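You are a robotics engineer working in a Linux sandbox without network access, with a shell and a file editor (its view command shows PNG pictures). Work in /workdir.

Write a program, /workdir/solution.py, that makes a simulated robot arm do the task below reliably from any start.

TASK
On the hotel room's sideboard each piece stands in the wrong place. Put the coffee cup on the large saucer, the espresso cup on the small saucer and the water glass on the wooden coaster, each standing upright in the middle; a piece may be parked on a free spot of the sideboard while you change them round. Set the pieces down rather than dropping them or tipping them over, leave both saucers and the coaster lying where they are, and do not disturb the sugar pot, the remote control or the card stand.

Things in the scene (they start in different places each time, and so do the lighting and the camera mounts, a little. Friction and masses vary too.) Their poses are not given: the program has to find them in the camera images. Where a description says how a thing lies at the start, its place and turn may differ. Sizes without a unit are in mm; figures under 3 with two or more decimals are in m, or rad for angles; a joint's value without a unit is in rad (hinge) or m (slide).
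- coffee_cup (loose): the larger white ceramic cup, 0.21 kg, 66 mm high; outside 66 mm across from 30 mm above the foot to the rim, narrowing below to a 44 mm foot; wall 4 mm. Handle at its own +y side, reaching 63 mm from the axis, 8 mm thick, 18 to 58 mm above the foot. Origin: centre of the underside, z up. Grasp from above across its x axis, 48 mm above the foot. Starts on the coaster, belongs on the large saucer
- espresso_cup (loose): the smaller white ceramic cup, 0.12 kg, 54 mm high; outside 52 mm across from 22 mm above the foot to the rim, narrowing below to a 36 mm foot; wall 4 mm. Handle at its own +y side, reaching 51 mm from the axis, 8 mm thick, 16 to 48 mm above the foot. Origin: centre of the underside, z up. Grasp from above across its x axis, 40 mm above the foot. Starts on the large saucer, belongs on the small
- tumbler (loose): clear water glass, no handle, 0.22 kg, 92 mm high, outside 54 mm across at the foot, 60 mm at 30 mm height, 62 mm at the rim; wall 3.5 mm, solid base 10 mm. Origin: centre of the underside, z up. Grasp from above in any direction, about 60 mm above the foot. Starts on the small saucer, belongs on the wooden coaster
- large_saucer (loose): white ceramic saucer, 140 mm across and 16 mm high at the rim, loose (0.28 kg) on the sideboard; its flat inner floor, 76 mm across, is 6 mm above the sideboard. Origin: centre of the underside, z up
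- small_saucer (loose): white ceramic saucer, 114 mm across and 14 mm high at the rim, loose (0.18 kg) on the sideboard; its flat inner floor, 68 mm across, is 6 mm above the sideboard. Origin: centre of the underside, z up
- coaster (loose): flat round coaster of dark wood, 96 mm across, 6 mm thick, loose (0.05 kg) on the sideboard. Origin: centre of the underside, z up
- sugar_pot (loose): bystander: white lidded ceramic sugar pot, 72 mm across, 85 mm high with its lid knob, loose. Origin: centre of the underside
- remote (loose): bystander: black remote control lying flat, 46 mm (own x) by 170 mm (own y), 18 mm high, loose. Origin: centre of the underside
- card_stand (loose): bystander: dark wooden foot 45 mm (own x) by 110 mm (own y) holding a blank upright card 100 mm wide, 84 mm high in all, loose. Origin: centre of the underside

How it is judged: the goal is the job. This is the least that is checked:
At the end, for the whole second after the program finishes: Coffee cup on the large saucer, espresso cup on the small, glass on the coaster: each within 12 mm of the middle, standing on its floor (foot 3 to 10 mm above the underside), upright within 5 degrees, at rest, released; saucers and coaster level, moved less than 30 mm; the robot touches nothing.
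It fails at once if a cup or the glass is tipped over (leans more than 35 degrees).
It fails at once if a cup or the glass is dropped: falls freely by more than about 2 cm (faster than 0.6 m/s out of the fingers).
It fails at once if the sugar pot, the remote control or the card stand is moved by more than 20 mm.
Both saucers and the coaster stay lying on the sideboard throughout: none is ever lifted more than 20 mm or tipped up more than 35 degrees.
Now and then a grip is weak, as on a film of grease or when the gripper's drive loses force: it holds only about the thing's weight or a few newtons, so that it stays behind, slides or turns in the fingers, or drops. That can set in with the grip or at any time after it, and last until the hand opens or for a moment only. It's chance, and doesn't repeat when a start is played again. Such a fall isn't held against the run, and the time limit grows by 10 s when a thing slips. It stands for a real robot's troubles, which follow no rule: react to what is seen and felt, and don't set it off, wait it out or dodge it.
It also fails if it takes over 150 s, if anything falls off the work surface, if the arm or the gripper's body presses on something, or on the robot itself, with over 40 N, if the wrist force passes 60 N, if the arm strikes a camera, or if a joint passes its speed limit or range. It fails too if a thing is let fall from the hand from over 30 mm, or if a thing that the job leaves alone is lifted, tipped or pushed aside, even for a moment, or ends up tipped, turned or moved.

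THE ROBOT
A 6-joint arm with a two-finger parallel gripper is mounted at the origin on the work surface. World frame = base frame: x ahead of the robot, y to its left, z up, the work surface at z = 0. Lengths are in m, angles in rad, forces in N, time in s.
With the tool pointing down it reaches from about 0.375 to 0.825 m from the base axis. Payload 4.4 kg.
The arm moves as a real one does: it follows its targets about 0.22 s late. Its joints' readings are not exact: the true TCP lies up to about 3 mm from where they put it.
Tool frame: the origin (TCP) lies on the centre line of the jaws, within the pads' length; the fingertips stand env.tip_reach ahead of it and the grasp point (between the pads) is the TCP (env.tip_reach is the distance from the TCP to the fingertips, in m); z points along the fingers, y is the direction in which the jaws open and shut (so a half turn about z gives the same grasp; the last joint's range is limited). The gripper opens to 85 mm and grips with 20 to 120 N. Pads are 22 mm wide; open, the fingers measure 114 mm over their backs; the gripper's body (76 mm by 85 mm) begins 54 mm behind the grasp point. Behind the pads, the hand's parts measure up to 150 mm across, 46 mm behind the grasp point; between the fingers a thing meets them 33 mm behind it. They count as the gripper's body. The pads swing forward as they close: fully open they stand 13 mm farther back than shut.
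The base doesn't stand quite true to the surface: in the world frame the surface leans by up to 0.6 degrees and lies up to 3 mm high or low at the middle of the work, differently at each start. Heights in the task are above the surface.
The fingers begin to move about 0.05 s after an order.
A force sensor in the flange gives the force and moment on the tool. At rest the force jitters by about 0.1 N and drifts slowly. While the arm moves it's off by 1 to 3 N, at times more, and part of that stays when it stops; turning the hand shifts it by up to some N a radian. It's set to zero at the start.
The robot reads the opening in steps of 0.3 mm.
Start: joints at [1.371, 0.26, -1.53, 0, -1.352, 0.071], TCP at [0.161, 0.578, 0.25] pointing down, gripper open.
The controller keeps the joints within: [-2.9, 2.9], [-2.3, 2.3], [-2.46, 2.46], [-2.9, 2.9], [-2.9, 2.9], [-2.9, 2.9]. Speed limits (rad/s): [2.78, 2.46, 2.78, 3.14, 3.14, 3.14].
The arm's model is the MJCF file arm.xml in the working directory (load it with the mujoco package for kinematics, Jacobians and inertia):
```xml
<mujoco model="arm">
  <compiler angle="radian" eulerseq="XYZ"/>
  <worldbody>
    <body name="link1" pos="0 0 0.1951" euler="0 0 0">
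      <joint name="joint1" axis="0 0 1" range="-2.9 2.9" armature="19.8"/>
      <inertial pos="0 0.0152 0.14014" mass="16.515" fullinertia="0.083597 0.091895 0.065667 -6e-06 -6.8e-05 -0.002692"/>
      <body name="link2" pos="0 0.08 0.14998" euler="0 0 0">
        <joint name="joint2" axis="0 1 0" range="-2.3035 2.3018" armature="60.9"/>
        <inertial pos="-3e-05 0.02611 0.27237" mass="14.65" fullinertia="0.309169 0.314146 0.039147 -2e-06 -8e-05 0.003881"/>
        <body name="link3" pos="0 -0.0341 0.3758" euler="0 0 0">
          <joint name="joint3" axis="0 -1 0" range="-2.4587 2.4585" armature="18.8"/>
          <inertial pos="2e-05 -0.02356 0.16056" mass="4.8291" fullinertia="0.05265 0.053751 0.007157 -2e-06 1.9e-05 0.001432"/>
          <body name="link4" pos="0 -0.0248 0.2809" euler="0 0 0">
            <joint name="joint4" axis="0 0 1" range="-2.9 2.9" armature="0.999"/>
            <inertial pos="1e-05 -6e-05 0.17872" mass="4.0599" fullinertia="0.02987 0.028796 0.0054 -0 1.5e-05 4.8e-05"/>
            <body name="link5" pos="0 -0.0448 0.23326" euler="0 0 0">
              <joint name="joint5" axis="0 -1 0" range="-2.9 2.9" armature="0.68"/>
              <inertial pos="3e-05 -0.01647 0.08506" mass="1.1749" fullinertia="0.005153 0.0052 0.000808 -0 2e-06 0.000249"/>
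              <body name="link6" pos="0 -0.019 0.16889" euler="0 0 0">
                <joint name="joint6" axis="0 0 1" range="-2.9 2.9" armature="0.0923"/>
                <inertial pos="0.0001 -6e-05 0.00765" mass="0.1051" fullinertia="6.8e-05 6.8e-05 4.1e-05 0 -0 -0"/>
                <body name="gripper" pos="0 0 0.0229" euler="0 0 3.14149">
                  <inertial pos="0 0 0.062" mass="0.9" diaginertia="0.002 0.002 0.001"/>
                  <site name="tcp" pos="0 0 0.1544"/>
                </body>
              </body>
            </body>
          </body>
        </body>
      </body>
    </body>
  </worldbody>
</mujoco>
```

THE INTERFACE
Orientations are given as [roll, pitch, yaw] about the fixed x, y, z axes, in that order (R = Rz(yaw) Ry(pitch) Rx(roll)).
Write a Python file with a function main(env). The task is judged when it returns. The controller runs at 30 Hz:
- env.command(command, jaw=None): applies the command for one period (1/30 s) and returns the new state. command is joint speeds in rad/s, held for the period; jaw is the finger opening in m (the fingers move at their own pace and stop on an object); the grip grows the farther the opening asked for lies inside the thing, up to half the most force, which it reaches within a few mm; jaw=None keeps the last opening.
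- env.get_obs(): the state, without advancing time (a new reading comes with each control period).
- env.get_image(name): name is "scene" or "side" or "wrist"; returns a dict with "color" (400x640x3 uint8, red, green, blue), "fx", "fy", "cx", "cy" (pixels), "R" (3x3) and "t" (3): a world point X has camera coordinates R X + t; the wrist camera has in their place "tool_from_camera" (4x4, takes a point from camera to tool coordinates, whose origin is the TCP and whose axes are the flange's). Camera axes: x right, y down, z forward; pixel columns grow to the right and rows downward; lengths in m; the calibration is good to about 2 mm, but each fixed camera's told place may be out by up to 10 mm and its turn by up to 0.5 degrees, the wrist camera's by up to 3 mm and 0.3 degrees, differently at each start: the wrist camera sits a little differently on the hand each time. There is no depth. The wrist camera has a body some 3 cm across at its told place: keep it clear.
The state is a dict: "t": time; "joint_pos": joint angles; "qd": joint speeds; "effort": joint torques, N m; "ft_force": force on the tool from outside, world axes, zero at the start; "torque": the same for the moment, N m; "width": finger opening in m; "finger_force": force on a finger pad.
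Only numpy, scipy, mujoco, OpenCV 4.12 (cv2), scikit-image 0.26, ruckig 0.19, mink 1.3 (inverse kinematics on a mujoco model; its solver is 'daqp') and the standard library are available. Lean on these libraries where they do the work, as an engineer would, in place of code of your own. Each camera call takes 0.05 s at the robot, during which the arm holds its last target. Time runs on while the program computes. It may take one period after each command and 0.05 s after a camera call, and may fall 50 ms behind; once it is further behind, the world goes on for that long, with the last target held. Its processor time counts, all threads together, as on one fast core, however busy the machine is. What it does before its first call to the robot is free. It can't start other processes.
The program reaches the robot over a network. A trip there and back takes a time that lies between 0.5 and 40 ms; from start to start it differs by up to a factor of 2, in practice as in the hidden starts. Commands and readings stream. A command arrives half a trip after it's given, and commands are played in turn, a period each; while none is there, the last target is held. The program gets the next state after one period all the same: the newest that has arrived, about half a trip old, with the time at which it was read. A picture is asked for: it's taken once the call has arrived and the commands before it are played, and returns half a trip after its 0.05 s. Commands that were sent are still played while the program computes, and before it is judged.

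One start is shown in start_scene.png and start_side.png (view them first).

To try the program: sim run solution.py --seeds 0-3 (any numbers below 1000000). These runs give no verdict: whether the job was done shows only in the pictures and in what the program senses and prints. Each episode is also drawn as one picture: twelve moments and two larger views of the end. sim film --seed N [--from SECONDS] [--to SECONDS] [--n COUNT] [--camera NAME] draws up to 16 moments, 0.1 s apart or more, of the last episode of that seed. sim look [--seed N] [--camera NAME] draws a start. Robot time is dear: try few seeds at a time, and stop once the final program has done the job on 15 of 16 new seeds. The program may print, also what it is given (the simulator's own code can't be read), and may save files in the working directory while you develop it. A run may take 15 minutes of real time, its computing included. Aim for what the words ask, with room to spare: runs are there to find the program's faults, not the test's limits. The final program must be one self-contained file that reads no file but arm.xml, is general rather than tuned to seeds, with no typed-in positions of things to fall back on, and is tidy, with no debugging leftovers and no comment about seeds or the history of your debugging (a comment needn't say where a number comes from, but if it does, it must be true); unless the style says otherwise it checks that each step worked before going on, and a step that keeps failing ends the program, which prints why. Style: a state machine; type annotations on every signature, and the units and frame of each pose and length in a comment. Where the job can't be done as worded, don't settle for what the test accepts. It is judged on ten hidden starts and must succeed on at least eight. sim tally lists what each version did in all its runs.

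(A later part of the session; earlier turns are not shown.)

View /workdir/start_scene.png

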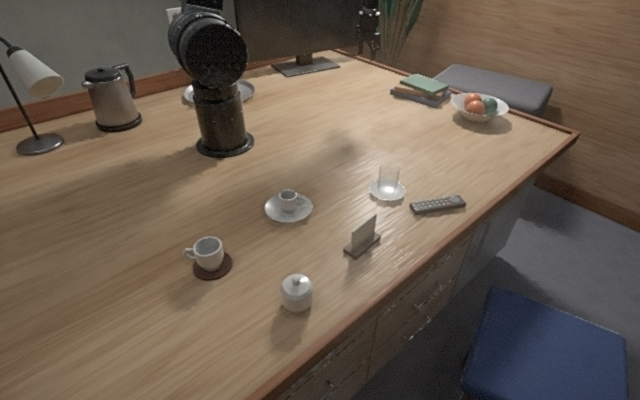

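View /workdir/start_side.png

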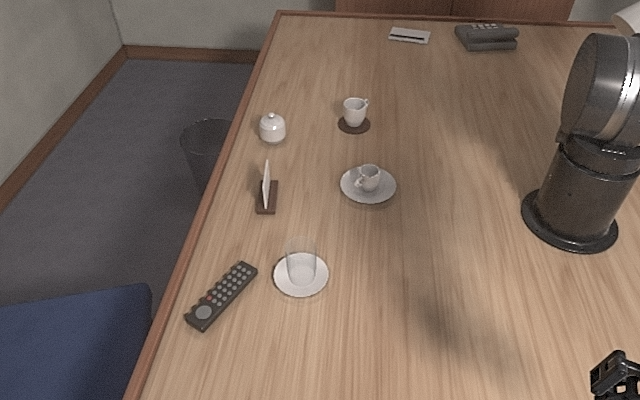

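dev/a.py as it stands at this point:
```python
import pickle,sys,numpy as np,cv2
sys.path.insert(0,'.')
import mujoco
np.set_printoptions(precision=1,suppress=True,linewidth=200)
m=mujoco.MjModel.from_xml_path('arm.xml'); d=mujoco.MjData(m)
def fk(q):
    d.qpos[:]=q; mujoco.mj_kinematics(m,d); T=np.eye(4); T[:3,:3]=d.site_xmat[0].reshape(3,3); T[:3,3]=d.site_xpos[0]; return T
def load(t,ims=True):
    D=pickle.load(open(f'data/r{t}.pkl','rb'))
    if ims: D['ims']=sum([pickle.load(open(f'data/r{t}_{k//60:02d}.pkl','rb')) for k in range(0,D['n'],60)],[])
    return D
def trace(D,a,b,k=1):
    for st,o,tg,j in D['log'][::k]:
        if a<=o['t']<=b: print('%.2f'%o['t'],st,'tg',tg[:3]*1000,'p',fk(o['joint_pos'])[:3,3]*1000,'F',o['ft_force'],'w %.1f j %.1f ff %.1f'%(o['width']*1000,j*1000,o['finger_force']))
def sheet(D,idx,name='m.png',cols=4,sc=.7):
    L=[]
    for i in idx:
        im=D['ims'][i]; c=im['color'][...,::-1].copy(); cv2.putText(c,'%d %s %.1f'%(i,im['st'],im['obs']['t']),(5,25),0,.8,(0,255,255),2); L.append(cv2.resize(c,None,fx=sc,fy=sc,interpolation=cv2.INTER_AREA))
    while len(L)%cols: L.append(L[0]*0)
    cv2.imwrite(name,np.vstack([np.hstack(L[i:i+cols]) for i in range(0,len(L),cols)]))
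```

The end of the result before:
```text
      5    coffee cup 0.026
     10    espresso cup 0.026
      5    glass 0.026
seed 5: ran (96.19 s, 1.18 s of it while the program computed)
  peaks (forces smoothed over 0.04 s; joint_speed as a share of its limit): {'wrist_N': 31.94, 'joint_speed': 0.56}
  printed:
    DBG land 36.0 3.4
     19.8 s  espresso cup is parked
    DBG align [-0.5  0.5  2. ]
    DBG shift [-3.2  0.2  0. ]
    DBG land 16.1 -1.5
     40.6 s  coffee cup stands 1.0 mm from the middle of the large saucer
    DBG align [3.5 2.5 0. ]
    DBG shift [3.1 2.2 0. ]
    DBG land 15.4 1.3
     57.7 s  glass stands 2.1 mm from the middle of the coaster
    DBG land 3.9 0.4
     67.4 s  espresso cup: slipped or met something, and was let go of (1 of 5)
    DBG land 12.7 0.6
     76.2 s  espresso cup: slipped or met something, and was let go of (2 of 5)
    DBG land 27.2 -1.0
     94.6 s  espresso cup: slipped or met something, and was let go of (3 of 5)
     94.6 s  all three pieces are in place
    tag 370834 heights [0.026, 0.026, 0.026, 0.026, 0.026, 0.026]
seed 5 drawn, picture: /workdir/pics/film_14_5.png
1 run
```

```bash
cd /workdir; python - <<'E'
import sys; sys.path.insert(0,'dev')
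from a import *
D=load(370834)
print([(n,round(t,1)) for n,t,_ in D['ev']])
for f in D['feet']:
    if f[0]>42: print('%.2f'%f[0],f[1],f[2],f[3]*1000,'%.2f'%f[4],f[5])
t=[t for n,t,_ in D['ev'] if n=='release']
trace(D,t[0]-1.6,t[0]+.3); print(); trace(D,t[1]-1.6,t[1]+.3)
for n,t,_ in D['ev']:
    if n=='rescue': print(); trace(D,t-.3,t+.1)
g=[f[5] for f in D['feet'] if f[2]=='glass']
r=[max(f[5] for f in D['feet'] if f[0]<t) for n,t,_ in D['ev'] if n=='rescue']
sheet(D,g[:3]+g[5::6][:6]+[g[-1]]+sum([[i-1,i] for i in r],[]))
E
```

View /workdir/m.png

```text
[('survey', 0.1), ('choose', 5.1), ('inspect', 5.1), ('grasp', 8.2), ('lift', 12.2), ('carry', 13.6), ('align', 16.0), ('set_down', 16.0), ('release', 18.2), ('verify', 19.8), ('choose', 19.8), ('inspect', 19.8), ('grasp', 22.2), ('lift', 26.7), ('carry', 27.8), ('align', 35.7), ('set_down', 36.3), ('release', 39.1), ('verify', 40.6), ('choose', 40.6), ('inspect', 40.6), ('grasp', 42.5), ('lift', 46.5), ('carry', 47.6), ('align', 53.3), ('set_down', 53.9), ('release', 56.3), ('verify', 57.7), ('choose', 57.7), ('inspect', 57.7), ('grasp', 60.2), ('lift', 64.6), ('rescue', 64.9), ('set_down', 65.0), ('release', 65.7), ('verify', 67.3), ('choose', 67.4), ('inspect', 67.4), ('grasp', 68.8), ('lift', 73.2), ('rescue', 73.5), ('set_down', 73.6), ('release', 74.6), ('verify', 76.2), ('choose', 76.2), ('inspect', 76.2), ('grasp', 77.6), ('lift', 81.8), ('carry', 83.1), ('rescue', 87.6), ('set_down', 89.6), ('release', 93.0), ('verify', 94.6), ('choose', 94.6)]
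46.52 grasp glass [-1.  -0.  68.5] 0.42 82
46.70 lift glass [-1.  -0.  68.5] 0.42 83
46.89 lift glass [-1.  -0.  68.5] 0.42 84
47.08 lift glass [-2. -0. 70.] 0.42 85
47.26 lift glass [-2. -0. 70.] 0.42 86
47.61 lift glass [ 0.  4. 73.] 0.43 87
47.73 carry glass [ 0.  4. 73.] 0.41 88
47.91 carry glass [-2. -0. 70.] 0.44 89
48.09 carry glass [ 0.  4. 73.] 0.42 90
48.27 carry glass [-2. -0. 70.] 0.44 91
48.46 carry glass [-2. -0. 70.] 0.43 92
48.65 carry glass [ 0.  4. 73.] 0.42 93
48.83 carry glass [ 0.  4. 73.] 0.43 94
49.02 carry glass [-4.   3.  68.5] 0.47 95
49.20 carry glass [ 0.  4. 73.] 0.50 96
49.38 carry glass [-7.   4.  77.5] 0.46 97
49.57 carry glass [-7.   4.  77.5] 0.49 98
49.75 carry glass [ 0.  4. 73.] 0.48 99
49.93 carry glass [ 0.  4. 73.] 0.50 100
50.12 carry glass [ 0.  4. 73.] 0.48 101
50.31 carry glass [-7.   4.  77.5] 0.48 102
50.49 carry glass [-7.   4.  77.5] 0.46 103
50.67 carry glass [ 0.  4. 73.] 0.48 104
50.86 carry glass [ 0.  4. 73.] 0.46 105
51.04 carry glass [-1.  4. 76.] 0.45 106
51.23 carry glass [ 0.  4. 73.] 0.46 107
51.41 carry glass [ 0.  4. 73.] 0.46 108
51.59 carry glass [ 0.  4. 73.] 0.47 109
51.77 carry glass [ 0.  4. 73.] 0.49 110
51.97 carry glass [ 0.  4. 73.] 0.47 111
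52.15 carry glass [-3.   2.  65.5] 0.45 112
52.33 carry glass [-7.   4.  77.5] 0.48 113
52.52 carry glass [-3.   2.  65.5] 0.49 114
52.70 carry glass [-4.  2. 67.] 0.51 115
52.88 carry glass [-3.   2.  65.5] 0.53 116
53.30 align glass [-3.   2.  65.5] 0.51 117
53.50 align glass [-3.   2.  65.5] 0.50 119
53.69 align glass [-4.  2. 67.] 0.51 120
53.88 align glass [-3.   2.  65.5] 0.51 121
64.62 grasp espresso cup [-1. -0. 32.] 0.48 124
64.81 lift espresso cup [-6.  4. 41.] 0.48 125
73.19 grasp espresso cup [-6.  4. 41.] 0.47 128
73.38 lift espresso cup [-1. -0. 32.] 0.49 129
81.80 grasp espresso cup [-1. -0. 32.] 0.47 132
81.98 lift espresso cup [-1. -0. 32.] 0.47 133
82.17 lift espresso cup [-1. -0. 32.] 0.49 134
82.35 lift espresso cup [-1. -0. 32.] 0.47 135
82.53 lift espresso cup [-1. -0. 32.] 0.48 136
82.72 lift espresso cup [-1. -0. 32.] 0.47 137
83.14 lift espresso cup [-1. -0. 32.] 0.47 138
83.33 carry espresso cup [-1. -0. 32.] 0.47 139
83.51 carry espresso cup [-1. -0. 32.] 0.47 140
83.69 carry espresso cup [-1. -0. 32.] 0.48 141
83.88 carry espresso cup [-1. -0. 32.] 0.47 142
84.06 carry espresso cup [-1. -0. 32.] 0.46 143
84.24 carry espresso cup [-1. -0. 32.] 0.47 144
84.42 carry espresso cup [-1. -0. 32.] 0.47 145
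84.62 carry espresso cup [-1. -0. 32.] 0.46 146
84.80 carry espresso cup [-1. -0. 32.] 0.46 147
84.98 carry espresso cup [-1. -0. 32.] 0.46 148
85.17 carry espresso cup [-1. -0. 32.] 0.47 149
85.35 carry espresso cup [-1. -0. 32.] 0.47 150
85.53 carry espresso cup [-1. -0. 32.] 0.46 151
85.72 carry espresso cup [-1. -0. 32.] 0.43 152
85.90 carry espresso cup [-1. -0. 32.] 0.43 153
86.08 carry espresso cup [-1. -0. 32.] 0.44 154
86.28 carry espresso cup [-1. -0. 32.] 0.44 155
86.46 carry espresso cup [-1. -0. 32.] 0.43 156
86.64 carry espresso cup [-1. -0. 32.] 0.42 157
86.83 carry espresso cup [-1. -0. 32.] 0.42 158
87.01 carry espresso cup [-1. -0. 32.] 0.40 159
87.19 carry espresso cup [-1. -0. 32.] 0.40 160
87.38 carry espresso cup [-1. -0. 32.] 0.41 161
87.56 carry espresso cup [-5.  4. 41.] 0.40 162
16.58 set_down tg [444.  424.   52.3] p [444.9 425.   59.3] F [ 3.4 -1.  -1.6] w 50.6 j 50.3 ff 14.6
16.62 set_down tg [444. 424.  51.] p [445.1 425.2  59.2] F [ 2.9 -1.  -1.4] w 50.6 j 50.3 ff 14.6
16.65 set_down tg [444.  424.   49.7] p [445.4 425.5  59.1] F [ 2.7 -0.7 -0.9] w 50.6 j 50.3 ff 14.6
16.68 set_down tg [444.  424.   48.3] p [445.6 425.8  58.9] F [ 3.  -1.1 -0.7] w 50.6 j 50.3 ff 14.6
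16.72 set_down tg [444. 424.  47.] p [445.8 426.   58.5] F [ 2.6 -0.9 -0.9] w 50.6 j 50.3 ff 14.6
16.75 set_down tg [444.  424.   45.7] p [445.9 426.2  57.7] F [ 2.2 -1.5 -0.1] w 50.6 j 50.3 ff 14.6
16.78 set_down tg [444.  424.   44.3] p [445.9 426.2  56.6] F [ 2.3 -1.4 -0.2] w 50.6 j 50.3 ff 14.6
16.82 set_down tg [444. 424.  43.] p [445.8 426.1  55.1] F [ 1.8 -1.2  0. ] w 50.6 j 50.3 ff 14.6
16.85 set_down tg [444.  424.   41.7] p [445.7 425.9  53.3] F [ 2.6 -0.9 -0.7] w 50.6 j 50.3 ff 14.6
16.88 set_down tg [444.  424.   40.5] p [445.4 425.7  51.3] F [ 3.1 -1.1 -1.2] w 50.6 j 50.3 ff 14.6
16.92 set_down tg [444.  424.   39.5] p [445.1 425.3  49.2] F [ 3.1 -1.3 -1. ] w 50.6 j 50.3 ff 14.6
16.95 set_down tg [444.  424.   38.7] p [444.8 425.   47. ] F [ 2.7 -1.1 -1.1] w 50.6 j 50.3 ff 14.6
16.98 set_down tg [444. 424.  38.] p [444.5 424.6  44.9] F [ 3.5 -1.2 -0.7] w 50.6 j 50.3 ff 14.6
17.02 set_down tg [444.  424.   37.5] p [444.2 424.3  42.9] F [ 2.7 -0.8 -0.5] w 50.6 j 50.3 ff 14.6
17.05 set_down tg [444.  424.   37.2] p [443.9 424.   41.2] F [ 2.7 -1.3 -1.5] w 50.6 j 50.3 ff 14.6
17.08 set_down tg [444. 424.  37.] p [443.7 423.8  39.8] F [ 2.7 -1.1 -0.9] w 50.6 j 50.3 ff 14.6
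17.12 set_down tg [444. 424.  37.] p [443.6 423.7  38.6] F [ 2.7 -1.3 -1.1] w 50.6 j 50.3 ff 14.6
17.15 set_down tg [444. 424.  37.] p [443.6 423.6  37.8] F [ 3.4 -1.4 -0.9] w 50.6 j 50.3 ff 14.6
17.18 set_down tg [444. 424.  37.] p [443.6 423.6  37.4] F [ 3.2 -0.6 -1.1] w 50.6 j 50.3 ff 14.6
17.22 set_down tg [444. 424.  37.] p [443.6 423.7  37.1] F [ 3.1 -0.5 -1.2] w 50.6 j 50.3 ff 14.6
17.25 set_down tg [444. 424.  37.] p [443.8 423.8  37.1] F [ 3.2 -0.5 -0.6] w 50.6 j 50.3 ff 14.6
17.28 set_down tg [444.  424.   36.9] p [443.9 423.9  37.1] F [ 2.9 -0.6 -1.2] w 50.6 j 50.3 ff 14.6
17.32 set_down tg [444.  424.   36.8] p [443.9 424.   37.1] F [ 2.7 -0.5 -1.1] w 50.6 j 50.3 ff 14.6
17.35 set_down tg [444.  424.   36.7] p [444.  424.1  37.1] F [ 2.7 -0.5 -1.2] w 50.6 j 50.3 ff 14.6
17.38 set_down tg [444.  424.   36.6] p [444.1 424.2  37.1] F [ 2.7 -0.5 -1.1] w 50.6 j 50.3 ff 14.6
17.42 set_down tg [444.  424.   36.5] p [444.1 424.2  37.1] F [ 2.4 -0.7 -1.1] w 50.6 j 50.3 ff 14.6
17.45 set_down tg [444.  424.   36.3] p [444.2 424.3  37.1] F [ 2.7 -0.8 -1.3] w 50.6 j 50.3 ff 14.6
17.48 set_down tg [444.  424.   36.2] p [444.2 424.3  37.1] F [ 2.6 -0.9 -1.5] w 50.6 j 50.3 ff 14.6
17.52 set_down tg [444. 424.  36.] p [444.3 424.4  37.1] F [ 3.  -0.7 -1.5] w 50.6 j 50.3 ff 14.6
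17.55 set_down tg [444.  424.   35.8] p [444.3 424.4  37.1] F [ 2.6 -0.8 -1.1] w 50.6 j 50.3 ff 14.6
17.58 set_down tg [444.  424.   35.7] p [444.4 424.5  37.1] F [ 2.8 -0.7 -1.4] w 50.6 j 50.3 ff 14.6
17.62 set_down tg [444.  424.   35.5] p [444.4 424.6  37.1] F [ 2.3 -0.7 -1.6] w 50.6 j 50.3 ff 14.6
17.65 set_down tg [444.  424.   35.3] p [444.5 424.6  37.1] F [ 2.3 -0.8 -1.7] w 50.6 j 50.3 ff 14.6
17.68 set_down tg [444.  424.   35.2] p [444.5 424.7  37.1] F [ 2.5 -0.8 -1.6] w 50.6 j 50.3 ff 14.6
17.72 set_down tg [444. 424.  35.] p [444.6 424.7  37.1] F [ 2.8 -0.9 -1.7] w 50.6 j 50.3 ff 14.6
17.75 set_down tg [444.  424.   34.8] p [444.7 424.8  37.1] F [ 2.9 -0.8 -2. ] w 50.6 j 50.3 ff 14.6
17.78 set_down tg [444.  424.   34.7] p [444.7 424.9  37.1] F [ 2.7 -0.7 -1.8] w 50.6 j 50.3 ff 14.6
17.82 set_down tg [444.  424.   34.5] p [444.8 425.   37.1] F [ 2.5 -1.  -1.6] w 50.6 j 50.3 ff 14.6
17.85 set_down tg [444.  424.   34.3] p [444.9 425.   37.1] F [ 2.5 -1.1 -1.5] w 50.6 j 50.3 ff 14.6
17.88 set_down tg [444.  424.   34.2] p [444.9 425.1  37. ] F [ 2.7 -1.2 -1.5] w 50.6 j 50.3 ff 14.6
17.92 set_down tg [444. 424.  34.] p [444.9 425.1  36.9] F [ 3.  -1.1 -1.5] w 50.6 j 50.3 ff 14.6
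17.95 set_down tg [444.  424.   33.8] p [444.9 425.1  36.6] F [ 3.1 -1.1 -1.5] w 50.6 j 50.3 ff 14.6
17.98 set_down tg [444.  424.   33.7] p [444.8 425.   36.3] F [ 3.  -0.6 -1.9] w 50.6 j 50.3 ff 14.6
18.02 set_down tg [444.  424.   33.5] p [444.8 424.9  35.9] F [ 3.2 -1.  -1.3] w 50.6 j 50.3 ff 14.6
18.05 set_down tg [444.  424.   33.3] p [444.7 424.9  35.5] F [ 3.2 -0.8 -1. ] w 50.6 j 50.3 ff 14.6
18.08 set_down tg [444.  424.   33.2] p [444.7 424.8  35.2] F [ 3.2 -1.3 -1.4] w 50.6 j 50.3 ff 14.6
18.12 set_down tg [444. 424.  33.] p [444.6 424.7  34.8] F [ 2.9 -1.3 -1.2] w 50.6 j 50.3 ff 14.6
18.15 set_down tg [444.  424.   32.8] p [444.5 424.7  34.5] F [ 1.3 -1.8 18.8] w 50.6 j 50.3 ff 16.3
18.18 set_down tg [444.  424.   32.7] p [444.6 424.7  34.4] F [ 0.5  0.3 34.7] w 50.6 j 50.3 ff 17.5
18.22 release tg [444.5 424.7  34.5] p [444.6 424.7  34.4] F [-1.  -1.4 35.3] w 50.6 j 85.0 ff 17.5
18.25 release tg [444.5 424.7  34.5] p [444.4 424.5  34.2] F [ 1.7 -2.  -0.9] w 51.9 j 85.0 ff 0.0
18.28 release tg [444.5 424.7  34.5] p [444.4 424.6  34.2] F [ 3.2 -0.4  1.3] w 56.3 j 85.0 ff 0.0
18.32 release tg [444.5 424.7  34.5] p [444.3 424.5  34. ] F [ 2.7 -1.2  0.1] w 61.3 j 85.0 ff 0.0
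18.35 release tg [444.5 424.7  34.5] p [444.3 424.4  33.9] F [ 2.9 -0.9  0.2] w 66.0 j 85.0 ff 0.0
18.38 release tg [444.5 424.7  34.5] p [444.3 424.4  33.9] F [ 2.9 -0.8  0.2] w 70.7 j 85.0 ff 0.0
18.42 release tg [444.5 424.7  34.5] p [444.3 424.4  33.8] F [ 2.8 -0.9  0.5] w 75.0 j 85.0 ff 0.0
18.45 release tg [444.5 424.7  34.5] p [444.3 424.4  33.8] F [ 2.6 -0.8  0.2] w 79.7 j 85.0 ff 0.0
18.48 release tg [444.5 424.7  34.5] p [444.3 424.4  33.8] F [ 3.1 -1.   0.4] w 83.8 j 85.0 ff 0.0

37.55 set_down tg [547.8 309.2  55.7] p [548.4 309.2  56.9] F [ 1.4 -1.1 -1.6] w 64.3 j 63.9 ff 15.1
37.58 set_down tg [547.8 309.2  55.5] p [548.4 309.2  56.9] F [ 1.7 -1.  -1.4] w 64.3 j 63.9 ff 15.1
37.62 set_down tg [547.8 309.2  55.3] p [548.5 309.3  56.9] F [ 1.5 -0.6 -1.4] w 64.3 j 63.9 ff 15.1
37.65 set_down tg [547.8 309.2  55.2] p [548.6 309.3  56.9] F [ 1.3 -0.5 -1.6] w 64.3 j 63.9 ff 15.1
37.68 set_down tg [547.8 309.2  55. ] p [548.7 309.4  56.9] F [ 1.5 -0.4 -1.3] w 64.3 j 63.9 ff 15.1
37.72 set_down tg [547.8 309.2  54.8] p [548.8 309.4  56.9] F [ 1.6 -0.6 -1.7] w 64.3 j 63.9 ff 15.1
37.75 set_down tg [547.8 309.2  54.7] p [548.8 309.5  56.9] F [ 1.8 -0.9 -1.5] w 64.3 j 63.9 ff 15.1
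37.78 set_down tg [547.8 309.2  54.5] p [548.9 309.5  56.9] F [ 1.3 -0.5 -1.4] w 64.3 j 63.9 ff 15.1
37.82 set_down tg [547.8 309.2  54.3] p [549.  309.6  56.9] F [ 1.7 -0.5 -1.2] w 64.3 j 63.9 ff 15.1
37.85 set_down tg [547.8 309.2  54.2] p [549.  309.6  56.8] F [ 1.6 -0.5 -1.5] w 64.3 j 63.9 ff 15.1
37.88 set_down tg [547.8 309.2  54. ] p [549.  309.6  56.6] F [ 1.8 -0.4 -1.6] w 64.3 j 63.9 ff 15.1
37.92 set_down tg [547.8 309.2  53.8] p [549.  309.6  56.3] F [ 1.4 -0.6 -1.4] w 64.3 j 63.9 ff 15.1
37.95 set_down tg [547.8 309.2  53.7] p [549.  309.6  56. ] F [ 1.5 -0.2 -1.2] w 64.3 j 63.9 ff 15.1
37.98 set_down tg [547.8 309.2  53.5] p [548.9 309.5  55.6] F [ 2.5  0.2 -0.9] w 64.3 j 63.9 ff 15.1
38.02 set_down tg [547.8 309.2  53.3] p [548.6 309.4  55.1] F [ 1.5 -0.1 -1.3] w 64.3 j 63.9 ff 15.1
38.05 set_down tg [547.8 309.2  53.2] p [548.4 309.2  54.6] F [ 1.5  0.3 -1.5] w 64.3 j 63.9 ff 15.1
38.08 set_down tg [547.8 309.2  53. ] p [548.1 309.   54.2] F [ 1.7  0.1 -1.7] w 64.3 j 63.9 ff 15.1
38.12 set_down tg [547.8 309.2  52.8] p [547.9 308.9  53.8] F [ 1.2  0.1 -1.8] w 64.3 j 63.9 ff 15.1
38.15 set_down tg [547.8 309.2  52.7] p [547.8 308.8  53.5] F [ 1.3 -0.3 -1.6] w 64.3 j 63.9 ff 15.1
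38.18 set_down tg [547.8 309.2  52.5] p [547.8 308.8  53.3] F [ 1.4  0.  -1.6] w 64.3 j 63.9 ff 15.1
38.22 set_down tg [547.8 309.2  52.3] p [547.9 308.9  53.2] F [ 1.2 -0.2 -1.1] w 64.3 j 63.9 ff 15.1
38.25 set_down tg [547.8 309.2  52.2] p [547.9 308.9  53.1] F [ 1.3  0.  -1.2] w 64.3 j 63.9 ff 15.1
38.28 set_down tg [547.8 309.2  52. ] p [548.  308.9  53. ] F [ 1.1 -0.5 -1.5] w 64.3 j 63.9 ff 15.1
38.32 set_down tg [547.8 309.2  51.8] p [548.  308.9  52.9] F [ 1.2 -0.3 -1.5] w 64.3 j 63.9 ff 15.1
38.35 set_down tg [547.8 309.2  51.7] p [548.1 309.   52.8] F [ 1.4 -0.3 -1.6] w 64.3 j 63.9 ff 15.1
38.38 set_down tg [547.8 309.2  51.5] p [548.1 309.   52.8] F [ 1.3 -0.3 -1.4] w 64.3 j 63.9 ff 15.1
38.42 set_down tg [547.8 309.2  51.3] p [548.1 309.   52.7] F [ 1.4 -0.6 -1.6] w 64.3 j 63.9 ff 15.1
38.45 set_down tg [547.8 309.2  51.2] p [548.2 309.1  52.5] F [ 1.6 -0.5 -1.6] w 64.3 j 63.9 ff 15.1
38.48 set_down tg [547.8 309.2  51. ] p [548.2 309.1  52.4] F [ 1.5 -0.6 -1.4] w 64.3 j 63.9 ff 15.1
38.52 set_down tg [547.8 309.2  50.8] p [548.2 309.1  52.3] F [ 1.6 -0.4 -1.7] w 64.3 j 63.9 ff 15.1
38.55 set_down tg [547.8 309.2  50.7] p [548.3 309.1  52.1] F [ 1.1 -0.4 -1.6] w 64.3 j 63.9 ff 15.1
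38.58 set_down tg [547.8 309.2  50.5] p [548.3 309.1  52. ] F [ 1.2 -0.7 -1.7] w 64.3 j 63.9 ff 15.1
38.62 set_down tg [547.8 309.2  50.3] p [548.3 309.1  51.8] F [ 1.3 -0.6 -1.7] w 64.3 j 63.9 ff 15.1
38.65 set_down tg [547.8 309.2  50.2] p [548.3 309.1  51.6] F [ 1.4 -0.8 -1.8] w 64.3 j 63.9 ff 15.1
38.68 set_down tg [547.8 309.2  50. ] p [548.3 309.1  51.4] F [ 1.3 -0.6 -1.7] w 64.3 j 63.9 ff 15.1
38.72 set_down tg [547.8 309.2  49.8] p [548.3 309.2  51.3] F [ 1.1 -0.6 -1.5] w 64.3 j 63.9 ff 15.1
38.75 set_down tg [547.8 309.2  49.7] p [548.4 309.2  51.1] F [ 1.2 -0.6 -1.7] w 64.3 j 63.9 ff 15.1
38.78 set_down tg [547.8 309.2  49.5] p [548.4 309.2  50.9] F [ 1.3 -0.5 -2. ] w 64.3 j 63.9 ff 15.1
38.82 set_down tg [547.8 309.2  49.3] p [548.4 309.2  50.8] F [ 1.4 -0.9 -1.7] w 64.3 j 63.9 ff 15.1
38.85 set_down tg [547.8 309.2  49.2] p [548.4 309.2  50.6] F [ 1.3 -0.6 -2. ] w 64.3 j 63.9 ff 15.1
38.88 set_down tg [547.8 309.2  49. ] p [548.4 309.2  50.5] F [ 1.3 -0.5 -1.8] w 64.3 j 63.9 ff 15.1
38.92 set_down tg [547.8 309.2  48.8] p [548.5 309.2  50.4] F [ 1.  -0.6 -1.6] w 64.3 j 63.9 ff 15.1
38.95 set_down tg [547.8 309.2  48.7] p [548.5 309.3  50.2] F [ 1.4 -0.4 -1.7] w 64.3 j 63.9 ff 15.1
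38.98 set_down tg [547.8 309.2  48.5] p [548.5 309.3  50.1] F [ 1.3 -0.1 -1.9] w 64.3 j 63.9 ff 15.1
39.02 set_down tg [547.8 309.2  48.3] p [548.5 309.3  49.9] F [ 1.5 -0.5 -1.8] w 64.3 j 63.9 ff 15.1
39.05 set_down tg [547.8 309.2  48.2] p [548.6 309.3  49.8] F [ 1.3 -0.1 -1.8] w 64.3 j 63.9 ff 15.1
39.08 set_down tg [547.8 309.2  48. ] p [548.6 309.3  49.7] F [ 1.6 -0.3 -1.3] w 64.3 j 63.9 ff 15.1
39.12 set_down tg [547.8 309.2  47.8] p [548.6 309.3  49.5] F [ 0.8 -0.4  1.9] w 64.3 j 63.9 ff 15.3
39.15 set_down tg [547.8 309.2  47.7] p [548.6 309.3  49.5] F [-1.4 -0.4 14.4] w 64.3 j 63.9 ff 16.2
39.18 release tg [548.6 309.3  49.5] p [548.6 309.4  49.5] F [-2.1  0.  19.6] w 64.3 j 85.0 ff 16.6
39.22 release tg [548.6 309.3  49.5] p [548.5 309.3  49.3] F [ 0.6 -0.8  0.2] w 65.7 j 85.0 ff 0.0
39.25 release tg [548.6 309.3  49.5] p [548.6 309.3  49.3] F [ 1.7 -0.3  1.4] w 70.0 j 85.0 ff 0.0
39.28 release tg [548.6 309.3  49.5] p [548.5 309.3  49.3] F [ 1.5 -1.1 -0.1] w 74.4 j 85.0 ff 0.0
39.32 release tg [548.6 309.3  49.5] p [548.5 309.3  49.2] F [ 1.6 -0.9  0.4] w 79.1 j 85.0 ff 0.0
39.35 release tg [548.6 309.3  49.5] p [548.5 309.3  49.2] F [ 1.4 -0.3  0.3] w 83.1 j 85.0 ff 0.0
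39.38 release tg [548.6 309.3  49.5] p [548.5 309.3  49.1] F [ 1.4 -0.4 -0.1] w 84.8 j 85.0 ff 0.0
39.42 release tg [548.6 309.3  49.5] p [548.5 309.2  49.1] F [ 1.3 -0.7 -0.1] w 85.1 j 85.0 ff 0.0

64.59 grasp tg [444. 425.  33.] p [444.1 425.4  33.4] F [ 2.5  1.1 17.1] w 50.6 j 50.2 ff 13.0
64.62 grasp tg [444. 425.  33.] p [444.1 425.4  33.4] F [ 2.7  1.  17.7] w 50.6 j 50.2 ff 13.6
64.71 lift tg [444. 425.  33.] p [444.1 425.4  33.4] F [ 2.5  1.4 17.9] w 50.6 j 50.2 ff 13.9
64.74 lift tg [444. 425.  33.] p [444.1 425.4  33.4] F [ 2.5  1.1 17.6] w 50.6 j 50.2 ff 14.0
64.78 lift tg [444.  425.   33.2] p [444.1 425.4  33.4] F [ 2.5  1.4 18. ] w 50.6 j 50.2 ff 14.0
64.81 lift tg [444.  425.   33.6] p [444.1 425.4  33.4] F [ 2.6  0.8 17.8] w 50.6 j 50.2 ff 14.0
64.89 lift tg [444.  425.   34.4] p [444.1 425.4  33.4] F [ 2.6  1.3 18. ] w 50.6 j 50.2 ff 14.0
64.92 rescue tg [444.1 425.4  33.4] p [444.1 425.4  33.4] F [ 2.6  1.1 17.9] w 50.6 j 50.2 ff 14.0
64.96 rescue tg [444.1 425.4  33.4] p [444.1 425.4  33.4] F [ 2.6  1.4 17.6] w 50.6 j 50.2 ff 14.0
64.99 rescue tg [444.1 425.4  33.4] p [444.1 425.4  33.4] F [ 2.6  1.3 18.1] w 50.6 j 50.2 ff 14.0

73.19 grasp tg [444.1 425.4  33. ] p [444.4 426.   33.6] F [ 0.8 -3.4 11. ] w 50.9 j 50.5 ff 12.8
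73.28 lift tg [444.1 425.4  33. ] p [444.4 426.   33.6] F [ 0.9 -3.6 11.1] w 50.9 j 50.5 ff 13.3
73.32 lift tg [444.1 425.4  33. ] p [444.4 426.   33.6] F [ 1.  -3.4 11.4] w 50.9 j 50.5 ff 13.5
73.35 lift tg [444.1 425.4  33.2] p [444.4 426.   33.6] F [ 1.  -3.6 11.2] w 50.9 j 50.5 ff 13.7
73.38 lift tg [444.1 425.4  33.6] p [444.4 426.   33.6] F [ 1.  -3.7 11.4] w 50.9 j 50.5 ff 13.8
73.47 lift tg [444.1 425.4  34.4] p [444.4 426.   33.6] F [ 0.8 -3.6 11.4] w 50.9 j 50.5 ff 13.9
73.50 rescue tg [444.4 426.   33.6] p [444.4 426.   33.6] F [ 1.1 -3.5 11.7] w 50.9 j 50.5 ff 13.9
73.53 rescue tg [444.4 426.   33.6] p [444.4 426.   33.6] F [ 0.9 -3.7 11.6] w 50.9 j 50.5 ff 13.9
73.57 rescue tg [444.4 426.   33.6] p [444.4 426.   33.6] F [ 0.9 -3.6 11.8] w 50.9 j 50.5 ff 14.0

87.34 carry tg [523.1 136.   59. ] p [505.5 136.6  58.9] F [ 2.5 -1.5 -0.9] w 50.6 j 50.4 ff 14.6
87.38 carry tg [527.5 136.   59. ] p [508.7 136.5  58.8] F [ 1.9 -1.3 -0.6] w 50.6 j 50.4 ff 14.6
87.46 carry tg [531.7 136.   59. ] p [516.9 136.3  58.9] F [ 2.9 -1.  -0.8] w 50.6 j 50.4 ff 14.6
87.49 carry tg [535.5 136.   59. ] p [520.4 136.3  59. ] F [ 2.1 -1.8 -0.9] w 50.6 j 50.4 ff 14.6
87.53 carry tg [538.9 135.9  59. ] p [523.7 136.3  59.1] F [ 3.2 -1.3 -0.9] w 50.6 j 50.4 ff 14.6
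87.56 carry tg [541.9 135.9  59. ] p [526.8 136.3  59.2] F [ 3.2 -1.6 -1.1] w 50.6 j 50.4 ff 14.6
87.64 carry tg [544.6 135.9  59. ] p [534.  136.2  59.3] F [ 1.6 -0.8 -1.3] w 50.6 j 50.4 ff 14.6
87.67 rescue tg [526.8 136.3  59.2] p [536.6 136.2  59.3] F [ 2.5 -0.9 -1.9] w 50.6 j 50.4 ff 14.6
87.71 rescue tg [526.8 136.3  59.2] p [538.5 136.3  59.1] F [ 4.  -1.4 -1.3] w 50.6 j 50.4 ff 14.6
87.74 rescue tg [526.8 136.3  59.2] p [538.7 136.3  58.6] F [ 2.7 -0.2 -1.8] w 50.6 j 50.4 ff 14.6
```

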